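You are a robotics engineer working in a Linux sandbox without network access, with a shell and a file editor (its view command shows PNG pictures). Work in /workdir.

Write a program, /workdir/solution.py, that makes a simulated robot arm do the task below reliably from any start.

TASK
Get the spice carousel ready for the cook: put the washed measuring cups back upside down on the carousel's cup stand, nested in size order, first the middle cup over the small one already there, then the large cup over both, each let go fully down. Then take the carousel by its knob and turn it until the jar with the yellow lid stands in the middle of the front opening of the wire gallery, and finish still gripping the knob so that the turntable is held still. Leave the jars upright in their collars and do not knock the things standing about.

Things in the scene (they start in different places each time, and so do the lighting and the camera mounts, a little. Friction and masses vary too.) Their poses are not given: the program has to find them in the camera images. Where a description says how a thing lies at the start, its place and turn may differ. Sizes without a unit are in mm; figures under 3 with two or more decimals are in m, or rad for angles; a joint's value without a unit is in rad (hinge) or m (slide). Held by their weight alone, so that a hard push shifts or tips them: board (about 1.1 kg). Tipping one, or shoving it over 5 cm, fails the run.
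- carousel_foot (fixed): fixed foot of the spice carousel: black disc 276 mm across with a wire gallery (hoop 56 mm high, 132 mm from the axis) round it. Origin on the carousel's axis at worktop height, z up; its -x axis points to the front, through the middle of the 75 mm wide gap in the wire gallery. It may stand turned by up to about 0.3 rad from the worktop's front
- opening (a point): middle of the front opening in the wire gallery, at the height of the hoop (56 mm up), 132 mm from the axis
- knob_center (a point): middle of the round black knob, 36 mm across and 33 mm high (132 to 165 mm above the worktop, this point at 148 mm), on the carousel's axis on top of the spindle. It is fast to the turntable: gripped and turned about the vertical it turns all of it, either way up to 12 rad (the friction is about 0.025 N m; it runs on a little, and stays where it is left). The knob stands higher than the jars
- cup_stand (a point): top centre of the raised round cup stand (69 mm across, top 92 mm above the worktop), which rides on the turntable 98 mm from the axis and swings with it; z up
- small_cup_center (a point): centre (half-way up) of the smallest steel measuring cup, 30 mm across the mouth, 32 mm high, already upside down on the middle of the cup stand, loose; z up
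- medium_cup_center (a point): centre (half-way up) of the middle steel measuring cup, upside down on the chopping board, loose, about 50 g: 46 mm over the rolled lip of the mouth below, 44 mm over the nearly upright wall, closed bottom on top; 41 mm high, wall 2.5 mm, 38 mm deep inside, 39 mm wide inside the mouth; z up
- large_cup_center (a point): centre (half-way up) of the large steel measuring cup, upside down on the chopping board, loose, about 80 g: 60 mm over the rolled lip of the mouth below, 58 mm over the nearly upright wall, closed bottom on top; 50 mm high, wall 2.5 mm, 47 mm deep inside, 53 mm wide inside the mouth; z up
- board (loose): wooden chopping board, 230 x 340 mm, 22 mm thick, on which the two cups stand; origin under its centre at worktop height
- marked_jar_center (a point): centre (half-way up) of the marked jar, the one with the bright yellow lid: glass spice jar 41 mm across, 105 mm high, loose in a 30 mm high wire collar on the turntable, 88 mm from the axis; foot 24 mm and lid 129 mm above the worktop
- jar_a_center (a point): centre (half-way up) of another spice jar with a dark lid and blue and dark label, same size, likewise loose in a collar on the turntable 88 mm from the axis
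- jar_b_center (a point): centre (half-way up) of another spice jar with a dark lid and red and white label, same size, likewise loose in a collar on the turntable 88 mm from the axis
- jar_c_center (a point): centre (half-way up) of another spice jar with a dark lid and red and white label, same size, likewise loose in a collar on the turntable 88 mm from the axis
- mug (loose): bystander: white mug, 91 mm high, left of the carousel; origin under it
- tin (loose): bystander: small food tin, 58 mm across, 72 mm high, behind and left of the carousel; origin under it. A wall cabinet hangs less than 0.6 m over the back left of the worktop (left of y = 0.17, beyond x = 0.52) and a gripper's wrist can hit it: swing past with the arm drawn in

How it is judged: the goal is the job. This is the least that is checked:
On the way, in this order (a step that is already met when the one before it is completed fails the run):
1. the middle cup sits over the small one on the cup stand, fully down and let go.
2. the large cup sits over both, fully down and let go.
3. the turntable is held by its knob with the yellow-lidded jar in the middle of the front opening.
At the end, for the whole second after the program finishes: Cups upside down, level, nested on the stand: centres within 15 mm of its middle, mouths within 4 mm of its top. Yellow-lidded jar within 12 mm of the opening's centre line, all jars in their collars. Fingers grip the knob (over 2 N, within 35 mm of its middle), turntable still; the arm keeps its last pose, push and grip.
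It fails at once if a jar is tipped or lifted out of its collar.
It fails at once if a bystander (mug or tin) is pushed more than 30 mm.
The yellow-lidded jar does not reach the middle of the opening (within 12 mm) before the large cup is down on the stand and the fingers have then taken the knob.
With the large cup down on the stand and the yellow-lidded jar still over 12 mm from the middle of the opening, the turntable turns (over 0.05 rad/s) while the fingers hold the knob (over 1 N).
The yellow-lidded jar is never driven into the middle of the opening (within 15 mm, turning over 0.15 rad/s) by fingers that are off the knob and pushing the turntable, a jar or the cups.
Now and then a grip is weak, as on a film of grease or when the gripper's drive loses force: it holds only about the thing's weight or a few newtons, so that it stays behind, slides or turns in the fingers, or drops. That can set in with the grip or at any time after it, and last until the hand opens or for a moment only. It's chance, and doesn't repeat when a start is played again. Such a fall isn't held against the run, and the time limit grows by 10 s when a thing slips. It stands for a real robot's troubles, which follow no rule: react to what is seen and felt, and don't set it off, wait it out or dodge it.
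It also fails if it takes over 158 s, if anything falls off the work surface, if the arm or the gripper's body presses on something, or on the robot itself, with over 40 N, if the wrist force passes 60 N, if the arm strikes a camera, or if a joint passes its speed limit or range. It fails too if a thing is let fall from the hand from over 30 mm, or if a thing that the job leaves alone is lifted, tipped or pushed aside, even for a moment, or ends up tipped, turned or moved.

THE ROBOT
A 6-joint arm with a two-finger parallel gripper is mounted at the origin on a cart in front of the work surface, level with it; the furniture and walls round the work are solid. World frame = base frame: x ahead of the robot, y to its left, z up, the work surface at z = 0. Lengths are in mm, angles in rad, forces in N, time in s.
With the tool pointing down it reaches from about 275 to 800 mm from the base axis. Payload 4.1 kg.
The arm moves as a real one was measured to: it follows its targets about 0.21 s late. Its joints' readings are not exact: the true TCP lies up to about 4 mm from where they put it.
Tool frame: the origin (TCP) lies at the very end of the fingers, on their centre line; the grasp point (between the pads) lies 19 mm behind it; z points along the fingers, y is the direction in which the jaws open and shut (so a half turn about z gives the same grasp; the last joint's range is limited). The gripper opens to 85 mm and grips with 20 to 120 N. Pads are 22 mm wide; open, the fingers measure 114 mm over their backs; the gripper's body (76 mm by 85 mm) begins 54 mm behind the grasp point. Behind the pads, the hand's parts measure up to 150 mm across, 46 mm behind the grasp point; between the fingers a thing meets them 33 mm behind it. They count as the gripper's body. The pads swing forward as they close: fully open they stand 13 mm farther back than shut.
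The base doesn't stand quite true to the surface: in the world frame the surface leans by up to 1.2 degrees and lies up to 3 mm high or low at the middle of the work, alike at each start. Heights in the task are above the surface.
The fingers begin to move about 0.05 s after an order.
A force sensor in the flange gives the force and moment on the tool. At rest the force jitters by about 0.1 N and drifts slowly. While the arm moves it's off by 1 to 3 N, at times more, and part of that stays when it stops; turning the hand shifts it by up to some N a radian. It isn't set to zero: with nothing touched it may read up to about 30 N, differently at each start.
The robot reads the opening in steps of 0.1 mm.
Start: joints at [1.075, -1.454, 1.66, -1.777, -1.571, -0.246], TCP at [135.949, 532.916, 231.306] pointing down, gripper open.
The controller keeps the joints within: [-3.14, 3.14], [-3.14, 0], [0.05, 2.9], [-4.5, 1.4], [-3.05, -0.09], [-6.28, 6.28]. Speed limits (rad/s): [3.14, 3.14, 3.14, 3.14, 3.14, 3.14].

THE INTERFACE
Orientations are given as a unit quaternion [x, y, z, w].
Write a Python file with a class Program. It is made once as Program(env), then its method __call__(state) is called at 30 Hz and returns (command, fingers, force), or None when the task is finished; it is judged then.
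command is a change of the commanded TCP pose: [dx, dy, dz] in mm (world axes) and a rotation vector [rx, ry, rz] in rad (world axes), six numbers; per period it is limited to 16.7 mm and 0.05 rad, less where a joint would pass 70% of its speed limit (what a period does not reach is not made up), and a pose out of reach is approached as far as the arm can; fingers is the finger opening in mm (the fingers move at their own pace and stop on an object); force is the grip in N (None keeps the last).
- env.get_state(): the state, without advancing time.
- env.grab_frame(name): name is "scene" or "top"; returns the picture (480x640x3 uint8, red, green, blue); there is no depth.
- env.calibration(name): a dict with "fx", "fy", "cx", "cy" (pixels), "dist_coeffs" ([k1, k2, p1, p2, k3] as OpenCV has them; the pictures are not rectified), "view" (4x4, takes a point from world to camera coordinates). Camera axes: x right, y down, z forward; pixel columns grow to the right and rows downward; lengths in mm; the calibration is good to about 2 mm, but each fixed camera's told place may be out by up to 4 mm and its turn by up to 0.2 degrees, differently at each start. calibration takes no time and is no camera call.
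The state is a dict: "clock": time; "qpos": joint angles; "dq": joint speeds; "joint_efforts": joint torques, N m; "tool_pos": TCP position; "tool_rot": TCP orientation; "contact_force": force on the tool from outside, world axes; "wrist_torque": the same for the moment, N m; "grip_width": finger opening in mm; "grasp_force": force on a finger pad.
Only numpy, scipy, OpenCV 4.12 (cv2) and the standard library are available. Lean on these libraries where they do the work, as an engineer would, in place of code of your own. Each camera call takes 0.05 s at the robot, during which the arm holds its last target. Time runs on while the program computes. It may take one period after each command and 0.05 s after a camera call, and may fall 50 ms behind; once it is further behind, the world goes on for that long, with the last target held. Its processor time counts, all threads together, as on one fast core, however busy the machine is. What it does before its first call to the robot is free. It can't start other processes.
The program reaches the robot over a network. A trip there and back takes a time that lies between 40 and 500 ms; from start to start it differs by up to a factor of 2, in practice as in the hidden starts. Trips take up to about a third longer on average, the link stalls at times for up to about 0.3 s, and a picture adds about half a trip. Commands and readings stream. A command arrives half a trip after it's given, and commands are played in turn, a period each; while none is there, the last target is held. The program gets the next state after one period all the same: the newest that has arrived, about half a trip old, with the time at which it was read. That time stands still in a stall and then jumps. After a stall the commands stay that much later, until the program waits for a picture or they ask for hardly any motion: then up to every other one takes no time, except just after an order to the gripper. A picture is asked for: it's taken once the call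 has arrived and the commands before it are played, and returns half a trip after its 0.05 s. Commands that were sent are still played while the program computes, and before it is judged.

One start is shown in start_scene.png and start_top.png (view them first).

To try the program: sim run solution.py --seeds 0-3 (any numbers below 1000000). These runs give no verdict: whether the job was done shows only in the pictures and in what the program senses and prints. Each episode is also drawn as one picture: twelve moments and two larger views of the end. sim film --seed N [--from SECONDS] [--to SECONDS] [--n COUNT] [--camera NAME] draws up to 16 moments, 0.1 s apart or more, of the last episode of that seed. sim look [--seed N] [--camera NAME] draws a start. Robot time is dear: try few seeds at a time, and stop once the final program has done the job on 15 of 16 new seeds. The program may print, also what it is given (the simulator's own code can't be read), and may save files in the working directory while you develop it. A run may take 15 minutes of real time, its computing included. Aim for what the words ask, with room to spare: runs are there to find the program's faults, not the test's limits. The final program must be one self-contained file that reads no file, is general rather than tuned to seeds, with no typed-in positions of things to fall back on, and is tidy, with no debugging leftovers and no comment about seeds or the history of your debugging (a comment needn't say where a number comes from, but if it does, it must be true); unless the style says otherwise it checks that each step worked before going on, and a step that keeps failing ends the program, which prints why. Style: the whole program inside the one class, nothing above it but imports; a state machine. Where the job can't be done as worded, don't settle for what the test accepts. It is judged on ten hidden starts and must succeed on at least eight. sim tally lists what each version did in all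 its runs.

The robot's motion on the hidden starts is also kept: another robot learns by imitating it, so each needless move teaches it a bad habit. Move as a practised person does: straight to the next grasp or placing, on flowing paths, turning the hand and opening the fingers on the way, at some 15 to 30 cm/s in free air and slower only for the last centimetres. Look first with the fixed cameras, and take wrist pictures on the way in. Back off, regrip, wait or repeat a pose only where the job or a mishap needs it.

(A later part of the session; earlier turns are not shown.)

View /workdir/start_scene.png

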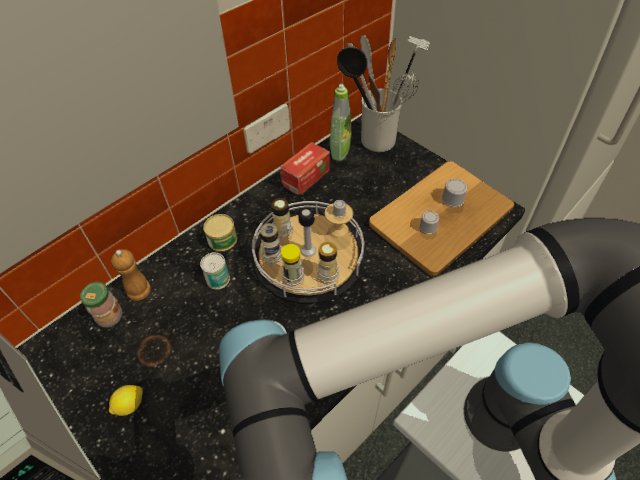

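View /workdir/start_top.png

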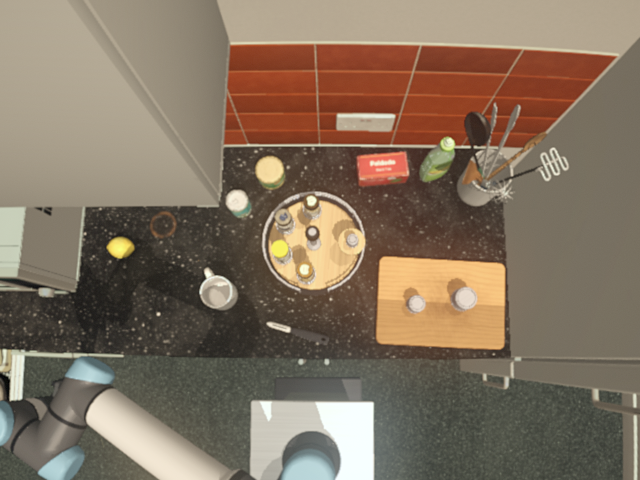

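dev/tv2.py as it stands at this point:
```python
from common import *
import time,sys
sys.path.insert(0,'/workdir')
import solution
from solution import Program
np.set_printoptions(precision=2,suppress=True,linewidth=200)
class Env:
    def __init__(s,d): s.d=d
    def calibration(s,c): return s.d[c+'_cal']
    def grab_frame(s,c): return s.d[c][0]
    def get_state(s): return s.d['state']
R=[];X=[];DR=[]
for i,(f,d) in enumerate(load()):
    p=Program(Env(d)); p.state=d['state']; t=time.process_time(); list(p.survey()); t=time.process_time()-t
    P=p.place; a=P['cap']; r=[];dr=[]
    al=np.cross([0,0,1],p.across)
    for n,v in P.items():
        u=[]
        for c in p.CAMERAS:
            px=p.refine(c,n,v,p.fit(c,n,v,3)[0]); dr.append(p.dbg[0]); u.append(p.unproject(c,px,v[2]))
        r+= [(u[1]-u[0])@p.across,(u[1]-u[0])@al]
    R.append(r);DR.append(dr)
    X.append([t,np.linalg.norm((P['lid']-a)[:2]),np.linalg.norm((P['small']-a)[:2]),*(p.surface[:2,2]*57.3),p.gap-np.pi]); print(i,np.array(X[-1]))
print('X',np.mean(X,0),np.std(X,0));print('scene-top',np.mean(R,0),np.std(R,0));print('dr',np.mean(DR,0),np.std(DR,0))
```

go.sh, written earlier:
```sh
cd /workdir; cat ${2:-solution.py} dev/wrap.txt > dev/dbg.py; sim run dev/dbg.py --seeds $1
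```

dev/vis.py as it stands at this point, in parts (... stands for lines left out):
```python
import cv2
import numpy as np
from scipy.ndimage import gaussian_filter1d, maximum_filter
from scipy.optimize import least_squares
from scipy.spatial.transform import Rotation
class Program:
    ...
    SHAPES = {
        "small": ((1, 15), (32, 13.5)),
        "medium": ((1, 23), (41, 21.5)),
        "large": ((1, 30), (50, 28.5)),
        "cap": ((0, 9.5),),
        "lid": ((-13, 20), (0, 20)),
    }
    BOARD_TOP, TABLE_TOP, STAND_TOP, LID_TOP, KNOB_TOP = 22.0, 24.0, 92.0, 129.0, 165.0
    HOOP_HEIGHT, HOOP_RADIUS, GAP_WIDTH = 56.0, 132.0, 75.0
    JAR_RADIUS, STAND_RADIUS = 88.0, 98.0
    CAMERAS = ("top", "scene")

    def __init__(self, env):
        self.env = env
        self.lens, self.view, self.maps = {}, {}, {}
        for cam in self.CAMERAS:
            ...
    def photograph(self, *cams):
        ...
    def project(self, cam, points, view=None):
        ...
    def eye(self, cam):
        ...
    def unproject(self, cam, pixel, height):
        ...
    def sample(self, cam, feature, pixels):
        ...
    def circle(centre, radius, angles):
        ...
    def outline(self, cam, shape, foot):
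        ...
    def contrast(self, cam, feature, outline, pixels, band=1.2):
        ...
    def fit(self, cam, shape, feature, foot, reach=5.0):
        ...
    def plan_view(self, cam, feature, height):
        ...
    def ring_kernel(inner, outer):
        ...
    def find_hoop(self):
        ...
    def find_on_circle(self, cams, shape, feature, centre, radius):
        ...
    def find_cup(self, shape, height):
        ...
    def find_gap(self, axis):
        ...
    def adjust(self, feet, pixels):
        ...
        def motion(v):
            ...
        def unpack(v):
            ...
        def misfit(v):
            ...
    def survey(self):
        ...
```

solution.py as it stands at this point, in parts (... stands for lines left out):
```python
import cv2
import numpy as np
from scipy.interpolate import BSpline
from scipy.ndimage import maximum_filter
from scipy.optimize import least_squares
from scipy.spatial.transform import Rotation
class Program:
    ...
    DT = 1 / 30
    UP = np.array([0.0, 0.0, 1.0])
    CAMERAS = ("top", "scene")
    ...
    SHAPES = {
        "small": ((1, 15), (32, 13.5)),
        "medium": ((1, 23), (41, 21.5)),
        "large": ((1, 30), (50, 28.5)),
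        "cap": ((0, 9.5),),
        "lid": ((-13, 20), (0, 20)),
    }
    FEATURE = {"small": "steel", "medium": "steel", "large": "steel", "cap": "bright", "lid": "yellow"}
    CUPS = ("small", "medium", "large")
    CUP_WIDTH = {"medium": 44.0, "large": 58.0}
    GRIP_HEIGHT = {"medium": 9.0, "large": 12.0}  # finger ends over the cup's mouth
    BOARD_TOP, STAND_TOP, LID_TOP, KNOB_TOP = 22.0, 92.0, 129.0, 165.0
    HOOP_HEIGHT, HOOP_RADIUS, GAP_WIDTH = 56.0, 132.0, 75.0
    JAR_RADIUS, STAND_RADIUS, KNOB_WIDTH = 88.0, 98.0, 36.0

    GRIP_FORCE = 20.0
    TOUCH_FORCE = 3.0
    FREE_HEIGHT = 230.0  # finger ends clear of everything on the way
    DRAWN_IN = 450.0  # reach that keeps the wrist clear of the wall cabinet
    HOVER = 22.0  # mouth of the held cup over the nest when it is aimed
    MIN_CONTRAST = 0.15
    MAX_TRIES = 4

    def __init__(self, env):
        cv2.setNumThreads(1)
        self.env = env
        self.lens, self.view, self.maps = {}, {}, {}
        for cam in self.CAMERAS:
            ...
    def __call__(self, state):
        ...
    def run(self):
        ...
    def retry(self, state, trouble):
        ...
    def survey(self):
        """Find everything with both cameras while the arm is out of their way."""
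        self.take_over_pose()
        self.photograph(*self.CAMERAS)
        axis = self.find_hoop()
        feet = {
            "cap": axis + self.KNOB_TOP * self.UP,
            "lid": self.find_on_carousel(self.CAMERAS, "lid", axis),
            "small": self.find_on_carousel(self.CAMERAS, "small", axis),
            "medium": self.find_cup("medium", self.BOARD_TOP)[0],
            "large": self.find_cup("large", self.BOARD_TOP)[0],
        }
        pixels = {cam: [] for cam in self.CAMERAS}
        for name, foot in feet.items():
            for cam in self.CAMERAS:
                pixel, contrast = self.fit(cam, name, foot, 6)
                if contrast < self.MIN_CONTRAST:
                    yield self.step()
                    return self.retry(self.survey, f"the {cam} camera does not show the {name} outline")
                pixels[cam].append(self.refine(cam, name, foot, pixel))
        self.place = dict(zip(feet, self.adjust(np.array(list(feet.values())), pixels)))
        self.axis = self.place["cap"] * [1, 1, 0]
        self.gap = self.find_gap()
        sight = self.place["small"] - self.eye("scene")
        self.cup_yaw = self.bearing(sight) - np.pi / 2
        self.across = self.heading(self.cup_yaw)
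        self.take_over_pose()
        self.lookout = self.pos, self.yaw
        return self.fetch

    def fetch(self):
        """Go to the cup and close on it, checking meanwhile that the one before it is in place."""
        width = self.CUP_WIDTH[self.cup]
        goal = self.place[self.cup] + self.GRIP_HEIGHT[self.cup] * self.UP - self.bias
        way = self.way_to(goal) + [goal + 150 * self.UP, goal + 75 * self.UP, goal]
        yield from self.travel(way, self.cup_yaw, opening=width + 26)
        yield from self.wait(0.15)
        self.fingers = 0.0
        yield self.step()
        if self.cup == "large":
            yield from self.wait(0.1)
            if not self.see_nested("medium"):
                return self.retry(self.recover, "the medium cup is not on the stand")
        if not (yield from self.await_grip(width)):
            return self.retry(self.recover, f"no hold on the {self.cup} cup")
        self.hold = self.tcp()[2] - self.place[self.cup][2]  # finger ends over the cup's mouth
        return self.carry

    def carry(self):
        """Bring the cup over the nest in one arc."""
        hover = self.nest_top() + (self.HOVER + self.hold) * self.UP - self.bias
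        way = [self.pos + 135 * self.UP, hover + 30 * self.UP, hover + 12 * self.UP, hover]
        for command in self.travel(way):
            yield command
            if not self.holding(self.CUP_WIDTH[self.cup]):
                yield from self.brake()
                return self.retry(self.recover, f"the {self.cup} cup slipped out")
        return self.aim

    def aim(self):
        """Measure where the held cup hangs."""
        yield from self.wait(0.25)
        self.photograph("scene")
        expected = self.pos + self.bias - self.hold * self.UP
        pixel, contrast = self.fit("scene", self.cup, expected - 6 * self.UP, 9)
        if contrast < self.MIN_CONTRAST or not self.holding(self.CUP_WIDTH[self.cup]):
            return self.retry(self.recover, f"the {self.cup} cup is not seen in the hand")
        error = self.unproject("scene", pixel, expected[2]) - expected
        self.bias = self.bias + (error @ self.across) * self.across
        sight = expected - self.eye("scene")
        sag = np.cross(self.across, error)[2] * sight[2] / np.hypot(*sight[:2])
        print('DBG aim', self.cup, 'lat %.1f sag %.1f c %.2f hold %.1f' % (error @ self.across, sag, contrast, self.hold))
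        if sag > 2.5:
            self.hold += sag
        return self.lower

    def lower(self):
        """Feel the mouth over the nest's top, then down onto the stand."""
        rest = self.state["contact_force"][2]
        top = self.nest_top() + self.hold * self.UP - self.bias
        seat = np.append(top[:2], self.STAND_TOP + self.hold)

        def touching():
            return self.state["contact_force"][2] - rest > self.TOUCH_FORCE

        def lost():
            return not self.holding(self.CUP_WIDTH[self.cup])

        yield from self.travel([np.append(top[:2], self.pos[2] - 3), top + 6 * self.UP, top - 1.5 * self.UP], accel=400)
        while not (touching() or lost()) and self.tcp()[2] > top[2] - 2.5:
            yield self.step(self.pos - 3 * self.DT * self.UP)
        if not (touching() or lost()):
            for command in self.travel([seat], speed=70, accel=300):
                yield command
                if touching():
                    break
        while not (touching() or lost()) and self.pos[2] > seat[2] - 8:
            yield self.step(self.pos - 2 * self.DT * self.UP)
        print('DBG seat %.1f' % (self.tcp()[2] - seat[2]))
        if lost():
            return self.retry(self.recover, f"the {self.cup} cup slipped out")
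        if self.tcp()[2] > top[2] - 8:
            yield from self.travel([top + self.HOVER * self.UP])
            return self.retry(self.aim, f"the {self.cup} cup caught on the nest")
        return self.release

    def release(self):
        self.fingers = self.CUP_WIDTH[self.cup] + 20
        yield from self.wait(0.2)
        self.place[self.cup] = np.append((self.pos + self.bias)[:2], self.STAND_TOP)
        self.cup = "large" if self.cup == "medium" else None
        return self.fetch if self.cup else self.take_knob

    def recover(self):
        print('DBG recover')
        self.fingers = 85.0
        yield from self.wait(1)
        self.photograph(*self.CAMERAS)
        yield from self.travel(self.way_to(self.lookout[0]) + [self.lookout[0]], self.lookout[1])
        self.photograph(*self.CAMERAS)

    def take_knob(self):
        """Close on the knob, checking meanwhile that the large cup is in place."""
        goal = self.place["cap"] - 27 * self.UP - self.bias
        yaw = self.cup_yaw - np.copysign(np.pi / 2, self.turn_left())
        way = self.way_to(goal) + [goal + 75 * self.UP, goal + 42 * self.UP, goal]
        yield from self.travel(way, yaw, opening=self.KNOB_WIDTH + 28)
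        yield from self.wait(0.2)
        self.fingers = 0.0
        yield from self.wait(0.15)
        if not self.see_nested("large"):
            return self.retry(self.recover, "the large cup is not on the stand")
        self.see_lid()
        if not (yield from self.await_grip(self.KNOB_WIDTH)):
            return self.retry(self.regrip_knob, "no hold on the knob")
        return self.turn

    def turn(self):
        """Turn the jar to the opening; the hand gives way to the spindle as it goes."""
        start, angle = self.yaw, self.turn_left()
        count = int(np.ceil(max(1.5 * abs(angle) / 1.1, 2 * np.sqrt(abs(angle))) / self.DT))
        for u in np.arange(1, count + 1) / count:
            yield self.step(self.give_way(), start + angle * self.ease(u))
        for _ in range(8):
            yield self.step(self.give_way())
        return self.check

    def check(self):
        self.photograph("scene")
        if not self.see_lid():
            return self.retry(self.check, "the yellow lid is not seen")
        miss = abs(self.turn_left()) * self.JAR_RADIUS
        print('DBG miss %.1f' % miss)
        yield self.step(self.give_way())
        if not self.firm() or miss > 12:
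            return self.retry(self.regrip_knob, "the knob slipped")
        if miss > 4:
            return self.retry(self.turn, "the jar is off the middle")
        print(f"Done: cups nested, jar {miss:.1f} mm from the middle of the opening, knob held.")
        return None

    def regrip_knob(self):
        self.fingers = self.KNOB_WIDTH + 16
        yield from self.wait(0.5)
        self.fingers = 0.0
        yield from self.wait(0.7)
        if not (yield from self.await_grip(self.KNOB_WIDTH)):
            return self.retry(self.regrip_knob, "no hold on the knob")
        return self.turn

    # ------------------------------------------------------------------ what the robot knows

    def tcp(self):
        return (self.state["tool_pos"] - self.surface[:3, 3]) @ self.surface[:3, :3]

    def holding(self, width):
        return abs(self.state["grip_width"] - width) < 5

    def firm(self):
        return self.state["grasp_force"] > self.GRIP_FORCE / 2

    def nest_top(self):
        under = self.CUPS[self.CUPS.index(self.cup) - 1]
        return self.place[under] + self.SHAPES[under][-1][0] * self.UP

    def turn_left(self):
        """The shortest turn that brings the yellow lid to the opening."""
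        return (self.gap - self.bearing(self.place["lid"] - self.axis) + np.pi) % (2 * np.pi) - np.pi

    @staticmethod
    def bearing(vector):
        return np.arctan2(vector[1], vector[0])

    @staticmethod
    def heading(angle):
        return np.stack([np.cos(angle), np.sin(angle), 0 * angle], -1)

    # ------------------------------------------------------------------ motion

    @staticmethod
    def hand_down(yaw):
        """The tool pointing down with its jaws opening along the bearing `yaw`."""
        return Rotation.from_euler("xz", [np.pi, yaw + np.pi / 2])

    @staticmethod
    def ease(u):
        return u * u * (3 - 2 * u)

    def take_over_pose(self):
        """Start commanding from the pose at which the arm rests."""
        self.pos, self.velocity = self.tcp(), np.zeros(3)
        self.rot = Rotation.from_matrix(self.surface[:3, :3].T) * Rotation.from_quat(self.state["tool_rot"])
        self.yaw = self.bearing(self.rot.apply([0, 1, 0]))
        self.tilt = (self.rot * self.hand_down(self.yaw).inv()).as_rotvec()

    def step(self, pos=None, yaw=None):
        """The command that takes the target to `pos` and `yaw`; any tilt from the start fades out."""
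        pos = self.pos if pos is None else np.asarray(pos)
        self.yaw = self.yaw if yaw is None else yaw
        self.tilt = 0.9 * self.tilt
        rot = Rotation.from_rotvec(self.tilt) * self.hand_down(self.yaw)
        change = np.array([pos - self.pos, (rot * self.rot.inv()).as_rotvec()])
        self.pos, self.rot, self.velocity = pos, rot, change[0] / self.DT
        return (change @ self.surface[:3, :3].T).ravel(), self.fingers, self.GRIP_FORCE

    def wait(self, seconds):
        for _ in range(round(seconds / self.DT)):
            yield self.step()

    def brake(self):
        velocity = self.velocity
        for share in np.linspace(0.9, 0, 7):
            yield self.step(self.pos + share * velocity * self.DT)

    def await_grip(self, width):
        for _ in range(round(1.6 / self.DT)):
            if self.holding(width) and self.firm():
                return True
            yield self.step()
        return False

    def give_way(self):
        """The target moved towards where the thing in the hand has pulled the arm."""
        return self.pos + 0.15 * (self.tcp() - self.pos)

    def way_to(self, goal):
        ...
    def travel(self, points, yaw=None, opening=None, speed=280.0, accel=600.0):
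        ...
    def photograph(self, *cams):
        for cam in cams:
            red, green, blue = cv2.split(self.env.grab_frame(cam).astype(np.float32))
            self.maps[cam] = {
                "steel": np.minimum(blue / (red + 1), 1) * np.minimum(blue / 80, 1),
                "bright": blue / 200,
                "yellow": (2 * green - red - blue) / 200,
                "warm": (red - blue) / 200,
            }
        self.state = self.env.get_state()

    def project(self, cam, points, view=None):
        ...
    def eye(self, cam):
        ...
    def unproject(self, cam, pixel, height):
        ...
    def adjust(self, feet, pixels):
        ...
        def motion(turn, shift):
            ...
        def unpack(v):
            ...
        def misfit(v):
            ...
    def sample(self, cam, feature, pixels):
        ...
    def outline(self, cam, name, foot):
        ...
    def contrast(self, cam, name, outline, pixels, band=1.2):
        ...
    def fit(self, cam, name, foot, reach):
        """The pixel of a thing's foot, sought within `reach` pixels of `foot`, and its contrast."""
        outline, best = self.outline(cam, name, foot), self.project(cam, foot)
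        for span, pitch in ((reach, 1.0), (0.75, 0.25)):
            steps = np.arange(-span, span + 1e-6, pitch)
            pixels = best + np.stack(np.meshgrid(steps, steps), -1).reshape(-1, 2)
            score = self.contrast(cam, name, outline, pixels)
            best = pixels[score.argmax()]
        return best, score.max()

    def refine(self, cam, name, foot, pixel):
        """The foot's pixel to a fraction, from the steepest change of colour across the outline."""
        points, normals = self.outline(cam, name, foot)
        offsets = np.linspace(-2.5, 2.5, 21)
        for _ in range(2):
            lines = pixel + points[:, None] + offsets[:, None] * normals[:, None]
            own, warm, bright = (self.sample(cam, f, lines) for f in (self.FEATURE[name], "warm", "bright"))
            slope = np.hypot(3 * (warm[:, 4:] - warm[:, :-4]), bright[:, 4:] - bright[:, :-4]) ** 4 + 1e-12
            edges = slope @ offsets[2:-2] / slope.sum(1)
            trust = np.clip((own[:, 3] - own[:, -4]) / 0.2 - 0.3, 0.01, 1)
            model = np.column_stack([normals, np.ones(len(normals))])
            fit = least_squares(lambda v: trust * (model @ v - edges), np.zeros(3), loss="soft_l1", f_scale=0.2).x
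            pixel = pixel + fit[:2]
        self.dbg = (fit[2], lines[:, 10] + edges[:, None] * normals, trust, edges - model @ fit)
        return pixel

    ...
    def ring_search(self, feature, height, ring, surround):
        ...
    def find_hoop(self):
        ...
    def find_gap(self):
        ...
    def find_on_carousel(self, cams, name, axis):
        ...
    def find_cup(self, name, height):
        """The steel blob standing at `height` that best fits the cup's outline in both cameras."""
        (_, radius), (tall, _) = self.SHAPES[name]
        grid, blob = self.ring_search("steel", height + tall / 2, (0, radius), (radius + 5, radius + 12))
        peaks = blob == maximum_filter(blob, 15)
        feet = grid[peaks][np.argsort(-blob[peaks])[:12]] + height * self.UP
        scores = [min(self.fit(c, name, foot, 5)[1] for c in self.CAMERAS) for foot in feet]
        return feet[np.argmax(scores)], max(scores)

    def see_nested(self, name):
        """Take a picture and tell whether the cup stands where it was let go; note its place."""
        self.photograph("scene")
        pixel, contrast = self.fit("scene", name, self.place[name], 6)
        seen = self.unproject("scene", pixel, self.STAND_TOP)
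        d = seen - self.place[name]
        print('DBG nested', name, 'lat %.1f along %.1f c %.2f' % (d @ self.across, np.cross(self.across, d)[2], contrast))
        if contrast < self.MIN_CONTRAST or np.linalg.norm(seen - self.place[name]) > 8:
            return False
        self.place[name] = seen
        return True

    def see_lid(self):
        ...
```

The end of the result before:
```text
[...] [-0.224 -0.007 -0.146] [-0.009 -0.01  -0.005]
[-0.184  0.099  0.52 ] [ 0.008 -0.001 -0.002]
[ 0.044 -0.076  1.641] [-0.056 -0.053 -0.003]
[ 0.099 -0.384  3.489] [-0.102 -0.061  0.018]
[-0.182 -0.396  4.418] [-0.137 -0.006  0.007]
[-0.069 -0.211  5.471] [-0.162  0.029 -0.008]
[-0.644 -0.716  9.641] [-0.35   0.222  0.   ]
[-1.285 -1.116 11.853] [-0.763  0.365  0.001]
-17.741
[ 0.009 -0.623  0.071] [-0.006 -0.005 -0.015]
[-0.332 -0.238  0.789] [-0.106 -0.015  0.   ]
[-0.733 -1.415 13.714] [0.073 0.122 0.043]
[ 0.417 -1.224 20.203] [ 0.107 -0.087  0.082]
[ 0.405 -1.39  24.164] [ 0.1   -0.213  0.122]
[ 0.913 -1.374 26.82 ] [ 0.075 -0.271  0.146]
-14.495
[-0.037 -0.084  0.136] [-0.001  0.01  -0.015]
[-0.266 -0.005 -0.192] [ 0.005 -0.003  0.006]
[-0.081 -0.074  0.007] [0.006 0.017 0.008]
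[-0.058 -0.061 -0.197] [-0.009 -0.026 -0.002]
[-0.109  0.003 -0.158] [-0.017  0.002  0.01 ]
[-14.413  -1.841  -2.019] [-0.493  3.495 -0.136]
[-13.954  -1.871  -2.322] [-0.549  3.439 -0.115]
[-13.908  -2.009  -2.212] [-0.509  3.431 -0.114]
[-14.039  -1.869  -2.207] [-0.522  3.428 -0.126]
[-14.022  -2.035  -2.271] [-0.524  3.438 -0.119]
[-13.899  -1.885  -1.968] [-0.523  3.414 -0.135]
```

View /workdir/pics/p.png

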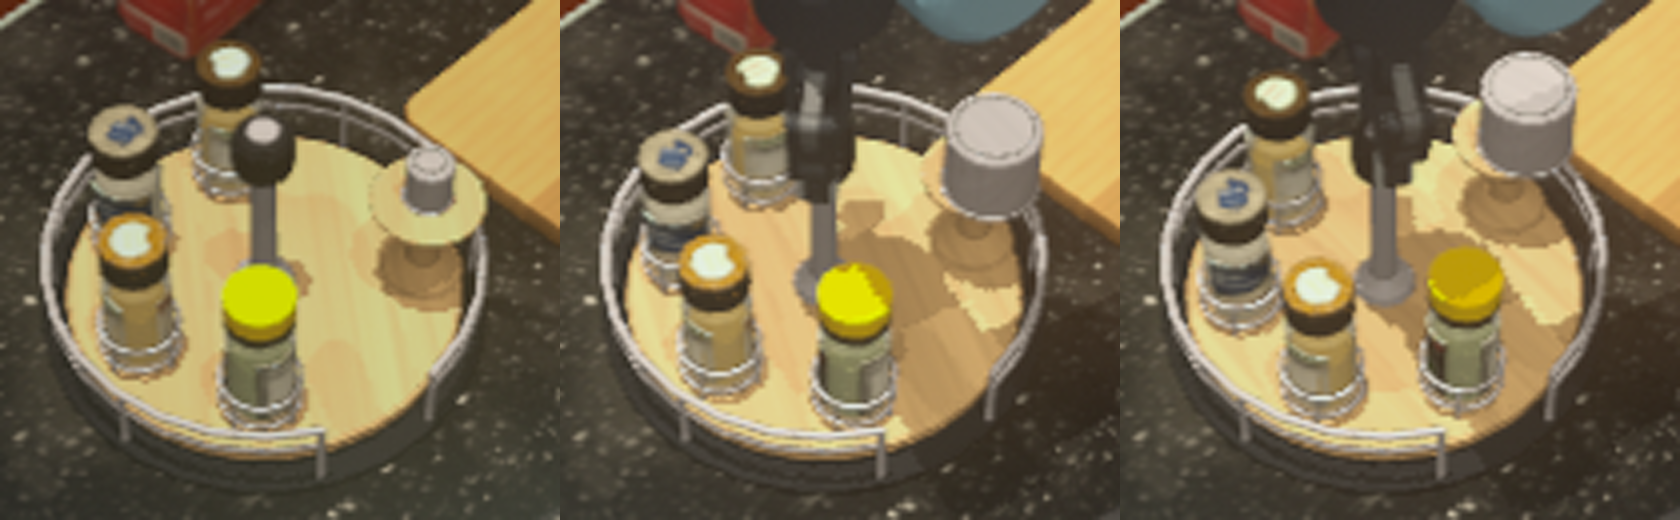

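```bash
cd /workdir; for t in 19.0 19.6 21.6 22.3 22.9 23.3 23.8 24.8 25.4 26.0; do sim film --seed 4 --from $t --to $t --n 1 --camera scene; done; python3 - <<'E'
import glob,cv2,os,numpy as np
fs=sorted(glob.glob('/workdir/pics/part_*_4.png'),key=os.path.getmtime)[-10:]
print([cv2.imread(f).shape for f in fs])
T=[]
for f in fs:
    im=cv2.imread(f); k=im.shape[1]/640
    T.append(cv2.resize(im[int(170*k):int(310*k),int(250*k):int(390*k)],(380,380),interpolation=cv2.INTER_CUBIC))
cv2.imwrite('/workdir/pics/p.png',cv2.convertScaleAbs(np.vstack([np.hstack(T[:5]),np.hstack(T[5:])]),alpha=1.5))
E
```

View /workdir/pics/p.png

```text
picture: /workdir/pics/part_0_4.png
picture: /workdir/pics/part_1_4.png
picture: /workdir/pics/part_2_4.png
picture: /workdir/pics/part_3_4.png
picture: /workdir/pics/part_4_4.png
picture: /workdir/pics/part_5_4.png
picture: /workdir/pics/part_6_4.png
picture: /workdir/pics/part_7_4.png
picture: /workdir/pics/part_8_4.png
picture: /workdir/pics/part_9_4.png
[(450, 1200, 3), (450, 1200, 3), (450, 1200, 3), (450, 1200, 3), (450, 1200, 3), (450, 1200, 3), (450, 1200, 3), (450, 1200, 3), (450, 1200, 3), (450, 1200, 3)]
```

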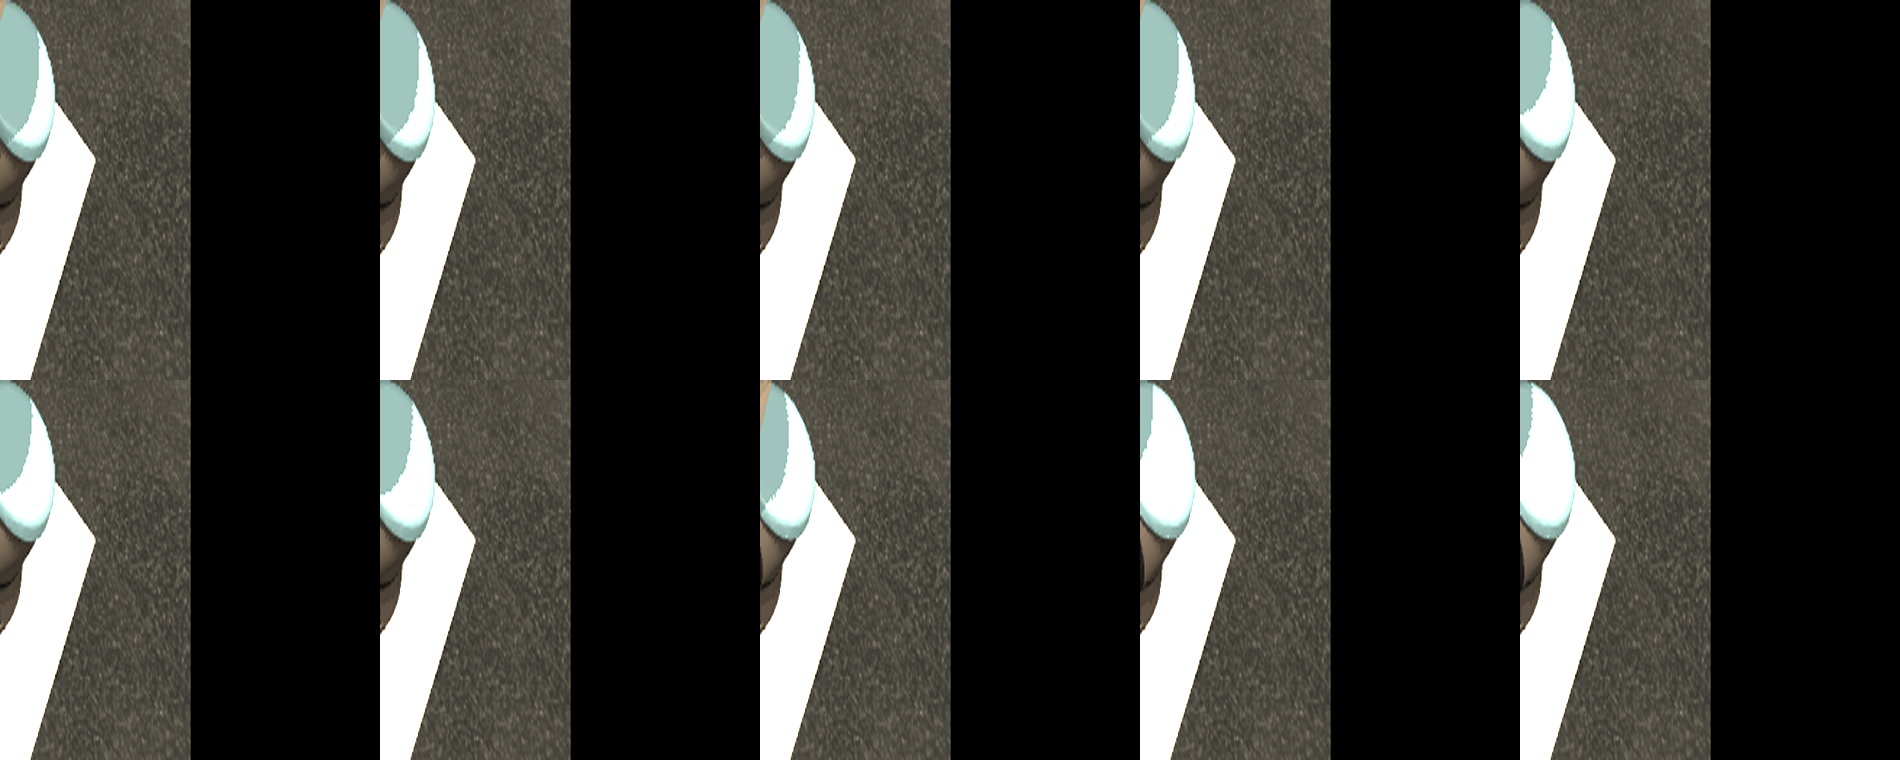

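```bash
cd /workdir; python3 - <<'E'
import glob,cv2,os,numpy as np
fs=sorted(glob.glob('/workdir/pics/part_*_4.png'),key=os.path.getmtime)[-10:]
T=[]
for f in fs:
    im=cv2.imread(f); k=600/640
    T.append(cv2.resize(im[int(170*k):int(310*k),int(250*k):int(390*k)],(380,380),interpolation=cv2.INTER_CUBIC))
cv2.imwrite('/workdir/pics/p.png',cv2.convertScaleAbs(np.vstack([np.hstack(T[:5]),np.hstack(T[5:])]),alpha=1.5))
E
```

View /workdir/pics/p.png

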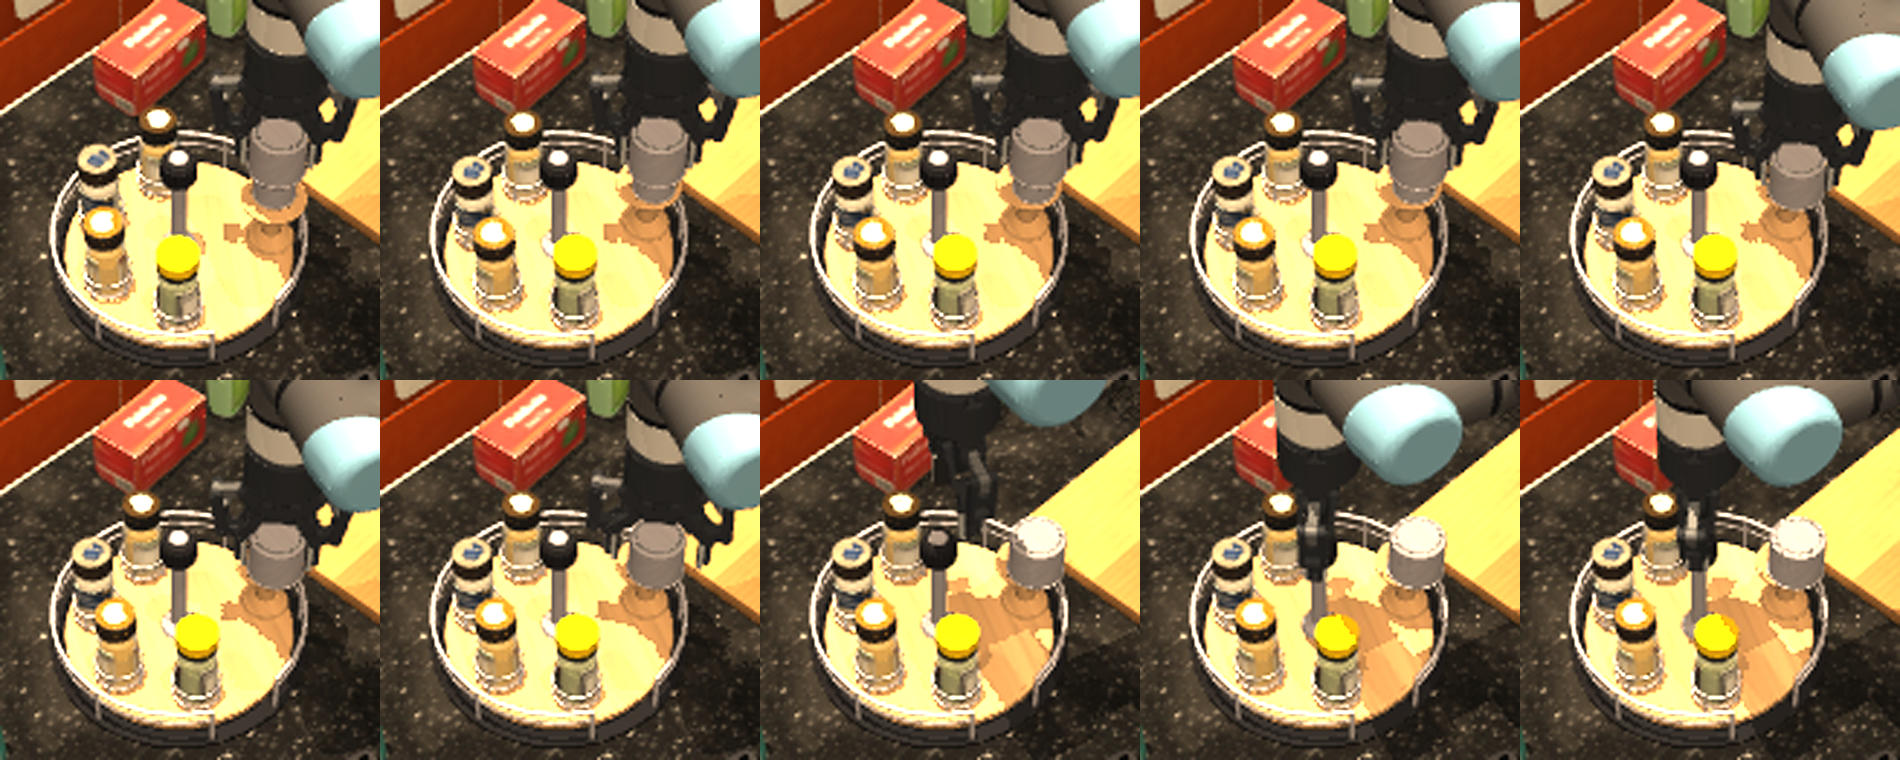

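```bash
cd /workdir; python3 - <<'E'
s=open('solution.py').read()
a=s.index("    def fetch(self)"); b=s.index("    # ------------------------------------------------------------------ what the robot knows")
s=s[:a]+'''    def fetch(self):
        """Go to the cup and close on it, checking meanwhile that the one before it is in place."""
        goal = self.place[self.cup] + self.GRIP_HEIGHT[self.cup] * self.UP - self.bias
        way = self.way_to(goal) + [goal + 150 * self.UP, goal + 75 * self.UP, goal]
        yield from self.travel(way, self.cup_yaw, opening=self.WIDTH[self.cup] + 26)
        yield from self.settle(0.25)
        self.fingers = 0.0
        yield from self.wait(0.1)
        if self.cup == "large" and not self.see_nested("medium"):
            return self.retry(self.recover, "the medium cup is not on the stand")
        return self.grip_cup

    def grip_cup(self):
        if (yield from self.await_grip(self.cup)):
            self.hold = self.tcp()[2] - self.place[self.cup][2]  # finger ends over the cup's mouth
            self.offset = self.bias  # the mouth's centre, seen from the hand's axis
            self.catches = []
            return self.carry
        if not self.holding(self.cup):
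            return self.retry(self.recover, f"the {self.cup} cup is not between the fingers")
        yield from self.regrip(self.cup)
        return self.retry(self.grip_cup, f"the grip on the {self.cup} cup is weak")

    def carry(self):
        """Bring the cup over the nest in one arc."""
        hover = self.over_nest() + self.HOVER * self.UP
        for command in self.travel([self.pos + 135 * self.UP, hover + 30 * self.UP, hover + 12 * self.UP, hover]):
            yield command
            if not self.holding(self.cup):
                yield from self.brake()
                return self.retry(self.look_for_cup, f"the {self.cup} cup slipped out")
        return self.aim

    def aim(self):
        """Measure where the held cup hangs, and after a catch also where the nest is now."""
        yield from self.settle(0.45)
        self.photograph("scene")
        if not self.holding(self.cup):
            return self.retry(self.look_for_cup, f"the {self.cup} cup slipped out")
        below = self.pos - self.hold * self.UP
        seen = self.locate("scene", self.cup, below + self.bias - 8 * self.UP, 9, below[2], 0.1)
        if seen is None:
            return self.retry(self.put_back, f"the {self.cup} cup is not seen in the hand")
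        self.offset = seen - below
        self.bias = (self.offset @ self.across) * self.across
        sight = seen - self.eye("scene")
        sag = np.cross(self.across, self.offset)[2] * sight[2] / np.hypot(*sight[:2])
        print('DBG aim', self.cup, 'lat %.1f along %.1f hold %.1f' % (self.offset @ self.across, np.cross(self.across, self.offset)[2], self.hold))
        if sag > 4:  # more than an error of aim: the cup has slid down between the pads
            self.hold, self.offset = self.hold + sag, self.bias
        if self.catches:
            self.offset = self.offset - 2 * sum(self.catches)
            nest = self.locate("scene", self.under(), self.place[self.under()], 7, self.STAND_TOP, 0.1)
            print('DBG nest', None if nest is None else nest - self.place[self.under()])
            if nest is not None:
                self.place[self.under()] = nest
        return self.enter

    def enter(self):
        """Feel the mouth down over the top of the nest."""
        self.tare()
        top = self.over_nest()
        above = np.append(top[:2], self.pos[2] - 2)
        yield from self.travel([above, top + 6 * self.UP, top - 1.5 * self.UP], accel=400)
        if not (yield from self.creep(4.0, top[2] - 3.5)):
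            return self.seat
        moment = self.state["wrist_torque"] - self.rest["wrist_torque"]
        self.catches.append(self.heading(self.bearing(moment) + np.pi / 2))
        print('DBG catch', self.tcp()[2] - top[2], moment, self.catches)
        yield from self.travel([top + self.HOVER * self.UP])
        return self.retry(self.aim if len(self.catches) < 2 else self.put_back, f"the {self.cup} cup caught on the nest")

    def seat(self):
        """Lower the cup until it stands on the stand."""
        level = self.STAND_TOP + self.hold
        touched = yield from self.set_down(np.append(self.pos[:2], level), 70.0)
        print('DBG seat %.1f' % (self.tcp()[2] - level), touched)
        if not self.holding(self.cup):
            return self.retry(self.look_for_cup, f"the {self.cup} cup slipped out")
        if self.tcp()[2] > level + 20:
            yield from self.travel([self.over_nest() + self.HOVER * self.UP])
            return self.retry(self.put_back, f"the {self.cup} cup does not go down")
        if not touched and self.firm():
            return self.retry(self.seat, f"the {self.cup} cup has not met the stand")
        return self.release

    def release(self):
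        yield from self.unload()
        self.fingers = self.WIDTH[self.cup] + 20
        yield from self.wait(0.17)
        self.place[self.cup] = np.append((self.pos + self.offset)[:2], self.STAND_TOP)
        self.cup = self.next_cup(self.cup)
        return self.fetch if self.cup else self.take_knob

    def take_knob(self):
        """Close on the knob, checking meanwhile that the large cup is in place."""
        goal = self.place["cap"] - 27 * self.UP - self.bias
        yaw = self.cup_yaw - np.copysign(np.pi / 2, self.turn_left())
        way = self.way_to(goal) + [goal + 75 * self.UP, goal + 42 * self.UP, goal]
        yield from self.travel(way, yaw, opening=self.WIDTH["knob"] + 28)
        yield from self.settle(0.25)
        self.fingers = 0.0
        yield from self.wait(0.15)
        if not self.see_nested("large"):
            return self.retry(self.recover, "the large cup is not on the stand")
        self.see_lid()
        return self.grip_knob

    def grip_knob(self):
        if (yield from self.await_grip("knob")):
            return self.turn
        yield from self.regrip("knob")
        return self.retry(self.grip_knob, "no firm hold on the knob")

    def turn(self):
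        """Turn the jar to the opening; the hand gives way to the spindle as it goes."""
        start, angle = self.yaw, self.turn_left()
        if abs(self.state["qpos"][5] - angle) > self.WRIST_RANGE:
            self.fingers = self.WIDTH["knob"] + 28
            yield from self.wait(0.3)
            yield from self.travel([self.pos], start - np.copysign(np.pi, angle))
            yield from self.regrip("knob")
            return self.grip_knob
        count = int(np.ceil(max(1.5 * abs(angle) / 1.1, 2 * np.sqrt(abs(angle))) / self.DT))
        for u in np.arange(1, count + 1) / count:
            yield self.step(self.give_way(), start + angle * self.ease(u))
        return self.check

    def check(self):
        for _ in range(9):
            yield self.step(self.give_way())
        self.photograph("scene")
        if not self.see_lid():
            return self.retry(self.check, "the yellow lid is not seen")
        miss = abs(self.turn_left()) * self.JAR_RADIUS
        if miss > 12 or not (self.holding("knob") and self.firm()):
            yield from self.regrip("knob")
            return self.retry(self.grip_knob, "the knob slipped")
        if miss > 4:
            return self.retry(self.turn, "the jar is off the middle")
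        print(f"Done: cups nested, jar {miss:.1f} mm from the middle of the opening, knob held.")
        return None

    # ------------------------------------------------------------------ states for mishaps

    def put_back(self):
        """Stand a cup that sits badly in the hand where it came from, so that it is level again."""
        goal = self.place[self.cup] + self.hold * self.UP - self.bias
        yield from self.travel([self.pos + 30 * self.UP, goal + 140 * self.UP, goal + 30 * self.UP])
        yield from self.settle(0.45)
        self.tare()
        yield from self.creep(5.0, goal[2] - 8)
        yield from self.unload()
        yield from self.regrip(self.cup)
        return self.grip_cup

    def look_for_cup(self):
        """A cup that slipped out has mostly stayed where it stood; if so, go straight back to it."""
        yield from self.travel([np.append(self.pos[:2], max(self.pos[2], self.KNOB_TOP + 10))], opening=85.0)
        yield from self.settle(0.3)
        for cam in ("scene", "top"):
            self.photograph(cam)
            foot = self.place[self.cup]
            seen = self.locate(cam, self.cup, foot, 10, foot[2], self.CLEAR_CONTRAST)
            if seen is not None:
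                self.place[self.cup] = seen
                return self.fetch
        return self.recover

    def recover(self):
        """Draw the arm out of the cameras' way and see what is left to do."""
        self.fingers = max(self.fingers, min(85.0, self.state["grip_width"] + 24))
        yield from self.wait(0.3)
        pos, yaw = self.lookout
        yield from self.travel(self.way_to(pos) + [pos], yaw)
        yield from self.settle(0.3)
        self.photograph(*self.CAMERAS)
        self.see_lid()
        nests = {name: self.find_on_carousel(self.CAMERAS, name, self.axis) for name in self.CUPS}
        nests = {name: self.confirm(name, foot) for name, foot in nests.items()}
        print('DBG nests', nests)
        outer = max(nests, key=lambda name: nests[name][1])
        self.place[outer], contrast = nests[outer]
        if contrast < self.MIN_CONTRAST:
            print("Giving up: the cups on the stand are not standing nested.")
            return None
        self.cup = self.next_cup(outer)
        if self.cup is None:
            return self.take_knob
        found = [self.confirm(self.cup, self.find_cup(self.cup, height)) for height in (self.BOARD_TOP, 0.0)]
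        print('DBG found', found)
        self.place[self.cup], contrast = max(found, key=lambda f: f[1])
        if contrast < self.MIN_CONTRAST:
            print(f"Giving up: the {self.cup} cup is not standing upside down where it can be taken.")
            return None
        return self.fetch

'''+s[b:]
s=s.replace('''    def holding(self, width):
        return abs(self.state["grip_width"] - width) < 5
''','''    def holding(self, name):
        return abs(self.state["grip_width"] - self.WIDTH[name]) < 5
''')
s=s.replace('''    def nest_top(self):
        under = self.CUPS[self.CUPS.index(self.cup) - 1]
        return self.place[under] + self.SHAPES[under][-1][0] * self.UP
''','''    def tare(self):
        self.rest = {key: np.array(self.state[key]) for key in ("contact_force", "wrist_torque")}

    def touching(self):
        return self.state["contact_force"][2] - self.rest["contact_force"][2] > self.TOUCH_FORCE

    def under(self):
        return self.CUPS[self.CUPS.index(self.cup) - 1]

    def next_cup(self, name):
        return (self.CUPS + (None,))[self.CUPS.index(name) + 1]

    def over_nest(self):
        """The hand's place that puts the held cup's mouth level with the nest's top and centred on it."""
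        return self.place[self.under()] + (self.SHAPES[self.under()][-1][0] + self.hold) * self.UP - self.offset
''')
s=s.replace('''    def await_grip(self, width):
        for _ in range(round(1.6 / self.DT)):
            if self.holding(width) and self.firm():
                return True
            yield self.step()
        return False
''','''    def settle(self, seconds):
        """Let the arm, which runs late, come up to its target."""
        yield from self.wait(seconds)
        for _ in range(30):
            if np.linalg.norm(self.tcp() - self.pos) < 20:
                break
            yield self.step()

    def await_grip(self, name):
        for _ in range(round(1.5 / self.DT)):
            if self.holding(name) and self.firm():
                return True
            yield self.step()
        return False

    def regrip(self, name):
        self.fingers = self.WIDTH[name] + 20
        yield from self.wait(0.5)
        self.fingers = 0.0
        yield from self.wait(0.7)

    def creep(self, speed, floor):
        """Sink until the held cup touches something (True), is lost, or the hand has reached `floor`."""
        while not self.touching() and self.holding(self.cup) and self.tcp()[2] > floor and self.pos[2] > floor - 6:
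            yield self.step(self.pos - speed * self.DT * self.UP)
        return self.touching()

    def set_down(self, goal, speed):
        """Go down to where the held cup should stand, then feel for it; True if it touched."""
        for command in self.travel([np.append(goal[:2], min(goal[2], self.pos[2]))], speed=speed, accel=300):
            yield command
            if self.touching():
                return True
        return (yield from self.creep(2.0, self.pos[2] - 8))

    def unload(self):
        """Take back the way the target has run on past a contact, so that nothing springs on release."""
        yield from self.travel([np.append(self.pos[:2], self.tcp()[2])])
        yield from self.wait(0.13)
''')
s=s.replace('CUP_WIDTH = {"medium": 44.0, "large": 58.0}','WIDTH = {"medium": 44.0, "large": 58.0, "knob": 36.0}')
s=s.replace('{"medium": 9.0, "large": 12.0}','{"medium": 11.0, "large": 17.0}')
s=s.replace("JAR_RADIUS, STAND_RADIUS, KNOB_WIDTH = 88.0, 98.0, 36.0","JAR_RADIUS, STAND_RADIUS = 88.0, 98.0")
s=s.replace("TOUCH_FORCE = 3.0","TOUCH_FORCE = 2.2\n    WRIST_RANGE = 6.0")
s=s.replace("    MIN_CONTRAST = 0.15\n","    MIN_CONTRAST = 0.15  # of an outline that is there\n    CLEAR_CONTRAST = 0.3  # of an outline that is whole and unhidden\n")
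s=s.replace('''"yellow": (2 * green - red - blue) / 200,''','''"yellow": (green - blue - np.abs(red - green)) / (green + 20),''')
s=s.replace('BOARD_TOP)[0]','BOARD_TOP)').replace("return feet[np.argmax(scores)], max(scores)","return feet[np.argmax(scores)]")
s=s.replace("pixels[cam].append(self.refine(cam, name, foot, pixel))","pixels[cam].append(self.refine(cam, name, foot, pixel) if name in self.CUPS else pixel)")
s=s.replace("for span, pitch in ((reach, 1.0), (0.75, 0.25)):","for span, pitch in ((reach, 1.0), (0.75, 0.25), (0.2, 0.1)):")
s=s.replace('''fit = least_squares(lambda v: trust * (model @ v - edges), np.zeros(3), loss="soft_l1", f_scale=0.2).x''','''fit = least_squares(lambda v: np.append(trust * (model @ v - edges), 2 * v[2]), np.zeros(3),
                                loss="soft_l1", f_scale=0.2).x''')
a=s.index("    def see_nested")
s=s[:a]+'''    def locate(self, cam, name, guess, reach, height, min_contrast):
        """The foot of a cup near `guess`, taken to be at `height`; None if its outline is too faint."""
        pixel, contrast = self.fit(cam, name, guess, reach)
        print('DBG   locate %s %s c %.2f' % (cam, name, contrast))
        if contrast < min_contrast:
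            return None
        return self.unproject(cam, self.refine(cam, name, guess, pixel), height)

    def confirm(self, name, guess):
        """A cup's foot near `guess` from both cameras and its contrast, which is 0 if they disagree."""
        fits = {cam: self.fit(cam, name, guess, 4) for cam in self.CAMERAS}
        feet = [self.unproject(cam, self.refine(cam, name, guess, fits[cam][0]), guess[2]) for cam in fits]
        agree = np.linalg.norm(feet[0] - feet[1]) < 5
        return np.mean(feet, 0), agree * min(contrast for _, contrast in fits.values())

    def see_nested(self, name):
        """Take a picture and tell whether the cup stands where it was let go; note its place."""
        self.photograph("scene")
        seen = self.locate("scene", name, self.place[name], 7, self.STAND_TOP, self.MIN_CONTRAST)
        if seen is not None:
            d = seen - self.place[name]; e = seen - self.place["small"]
            print('DBG nested', name, 'lat %.1f along %.1f' % (d @ self.across, np.cross(self.across, d)[2]), 'from small %.1f %.1f' % (e @ self.across, np.cross(self.across, e)[2]))
        if seen is None or np.linalg.norm(seen - self.place[name]) > 12:
            return False
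        self.place[name] = seen
        return True

    def see_lid(self):
        """Note the yellow lid's place if the last scene picture shows it well."""
        pixel, contrast = self.fit("scene", "lid", self.find_on_carousel(["scene"], "lid", self.axis), 3)
        old = self.turn_left()
        if contrast > self.CLEAR_CONTRAST:
            self.place["lid"] = self.unproject("scene", pixel, self.LID_TOP)
        print('DBG lid c %.2f %.3f -> %.3f' % (contrast, old, self.turn_left()))
        return contrast > self.CLEAR_CONTRAST
'''
open('solution.py','w').write(s)
E
cd dev; python3 tv2.py | tail -4; bash go.sh 5-10 | grep -v "picture\|locate"
```

```text
13 [ 0.29 87.82 96.57 -0.61 -1.04 -0.14]
X [ 0.36 87.8  97.69 -0.27 -1.17 -0.09] [0.04 0.45 1.14 0.46 0.19 0.17]
scene-top [ 1.47 -0.69  0.24  0.23  0.2  -0.62 -0.3  -0.18 -0.19  0.01] [0.52 0.68 0.33 0.91 0.25 0.34 0.14 0.23 0.21 0.34]
dr [ 0.85  0.01  0.24  0.17  0.04  0.12 -0.05 -0.11 -0.02 -0.13] [0.12 0.11 0.08 0.28 0.11 0.07 0.09 0.05 0.08 0.05]
seed 5: ran (31.47 s, 0.22 s of it while the program computed)
  peaks (forces smoothed over 0.04 s; joint_speed as a share of its limit): {'wrist_N': 18.05, 'joint_speed': 0.53}
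  printed:
    KEY -17.682
    DBG aim medium lat -0.0 along 1.0 hold 11.2
    DBG seat 0.4 True
    DBG nested medium lat 0.4 along 1.5 from small 0.4 1.5
    DBG aim large lat 0.3 along 0.2 hold 17.3
    DBG seat 0.4 True
    DBG nested large lat 0.1 along 0.6 from small 0.4 2.2
    DBG lid c 0.51 0.648 -> 0.640
    DBG lid c 0.50 0.640 -> -0.002
    Done: cups nested, jar 0.2 mm from the middle of the opening, knob held.
seed 6: ran (31.0 s, 0.23 s of it while the program computed)
  peaks (forces smoothed over 0.04 s; joint_speed as a share of its limit): {'wrist_N': 11.72, 'joint_speed': 0.54}
  printed:
    KEY -45.469
    DBG aim medium lat -0.1 along -0.6 hold 11.2
    DBG seat -1.1 True
    DBG nested medium lat 0.0 along 0.2 from small 0.0 0.2
    DBG aim large lat -0.1 along -1.1 hold 17.3
    DBG seat -0.1 True
    DBG nested large lat -0.1 along 0.7 from small -0.0 0.9
    DBG lid c 0.63 1.421 -> 1.421
    DBG lid c 0.51 1.421 -> -0.000
    Done: cups nested, jar 0.0 mm from the middle of the opening, knob held.
seed 7: ran (34.53 s, 0.28 s of it while the program computed)
  peaks (forces smoothed over 0.04 s; joint_speed as a share of its limit): {'wrist_N': 30.49, 'joint_speed': 0.53}
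  printed:
    KEY -40.652
    DBG aim medium lat 2.3 along 0.2 hold 11.1
    DBG seat -1.9 True
    DBG nested medium lat -0.5 along 0.3 from small -0.5 0.3
    DBG aim large lat 2.6 along 0.7 hold 17.3
    DBG seat -1.4 True
    DBG nested large lat -0.7 along -0.8 from small -1.2 -0.5
    DBG lid c 0.61 3.048 -> 3.049
    DBG lid c 0.45 3.049 -> -0.011
    Done: cups nested, jar 1.0 mm from the middle of the opening, knob held.
seed 8: ran (27.99 s, 0.24 s of it while the program computed)
  peaks (forces smoothed over 0.04 s; joint_speed as a share of its limit): {'wrist_N': 14.09, 'joint_speed': 0.53}
  printed:
    KEY -19.564
    DBG aim medium lat 0.9 along -1.0 hold 11.3
    DBG seat 0.3 True
    DBG nested medium lat -0.1 along 2.0 from small -0.1 2.0
    DBG aim large lat 1.0 along 0.3 hold 17.4
    DBG seat 0.6 True
    DBG nested large lat 0.0 along 1.4 from small -0.1 3.4
    DBG lid c 0.51 0.433 -> 0.428
    DBG lid c 0.41 0.428 -> 0.007
    Done: cups nested, jar 0.6 mm from the middle of the opening, knob held.
seed 9: ran (34.72 s, 0.14 s of it while the program computed)
  peaks (forces smoothed over 0.04 s; joint_speed as a share of its limit): {'wrist_N': 14.75, 'joint_speed': 0.51}
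  printed:
    KEY -14.400
    7.9 s: the medium cup slipped out; trying again.
    DBG aim medium lat -0.2 along 1.0 hold 11.2
    DBG seat 0.3 True
    DBG nested medium lat -0.2 along 1.0 from small -0.2 1.0
    DBG aim large lat -0.4 along 1.7 hold 17.2
    DBG seat -0.1 True
    DBG nested large lat -0.1 along 0.2 from small -0.3 1.2
    DBG lid c 0.56 0.097 -> 0.094
    DBG lid c 0.56 0.094 -> 0.003
    Done: cups nested, jar 0.2 mm from the middle of the opening, knob held.
seed 10: ran (27.52 s, 0.13 s of it while the program computed)
  peaks (forces smoothed over 0.04 s; joint_speed as a share of its limit): {'wrist_N': 29.05, 'joint_speed': 0.53}
  printed:
    KEY -31.302
    DBG aim medium lat 0.8 along 0.1 hold 11.2
    DBG seat -0.1 True
    DBG nested medium lat -0.6 along 0.8 from small -0.6 0.8
    DBG aim large lat 0.8 along 1.6 hold 17.4
    DBG seat -0.5 True
    DBG nested large lat -0.8 along 0.0 from small -1.4 0.9
    DBG lid c 0.45 0.149 -> 0.139
    DBG lid c 0.44 0.139 -> 0.006
    Done: cups nested, jar 0.5 mm from the middle of the opening, knob held.
6 run
```

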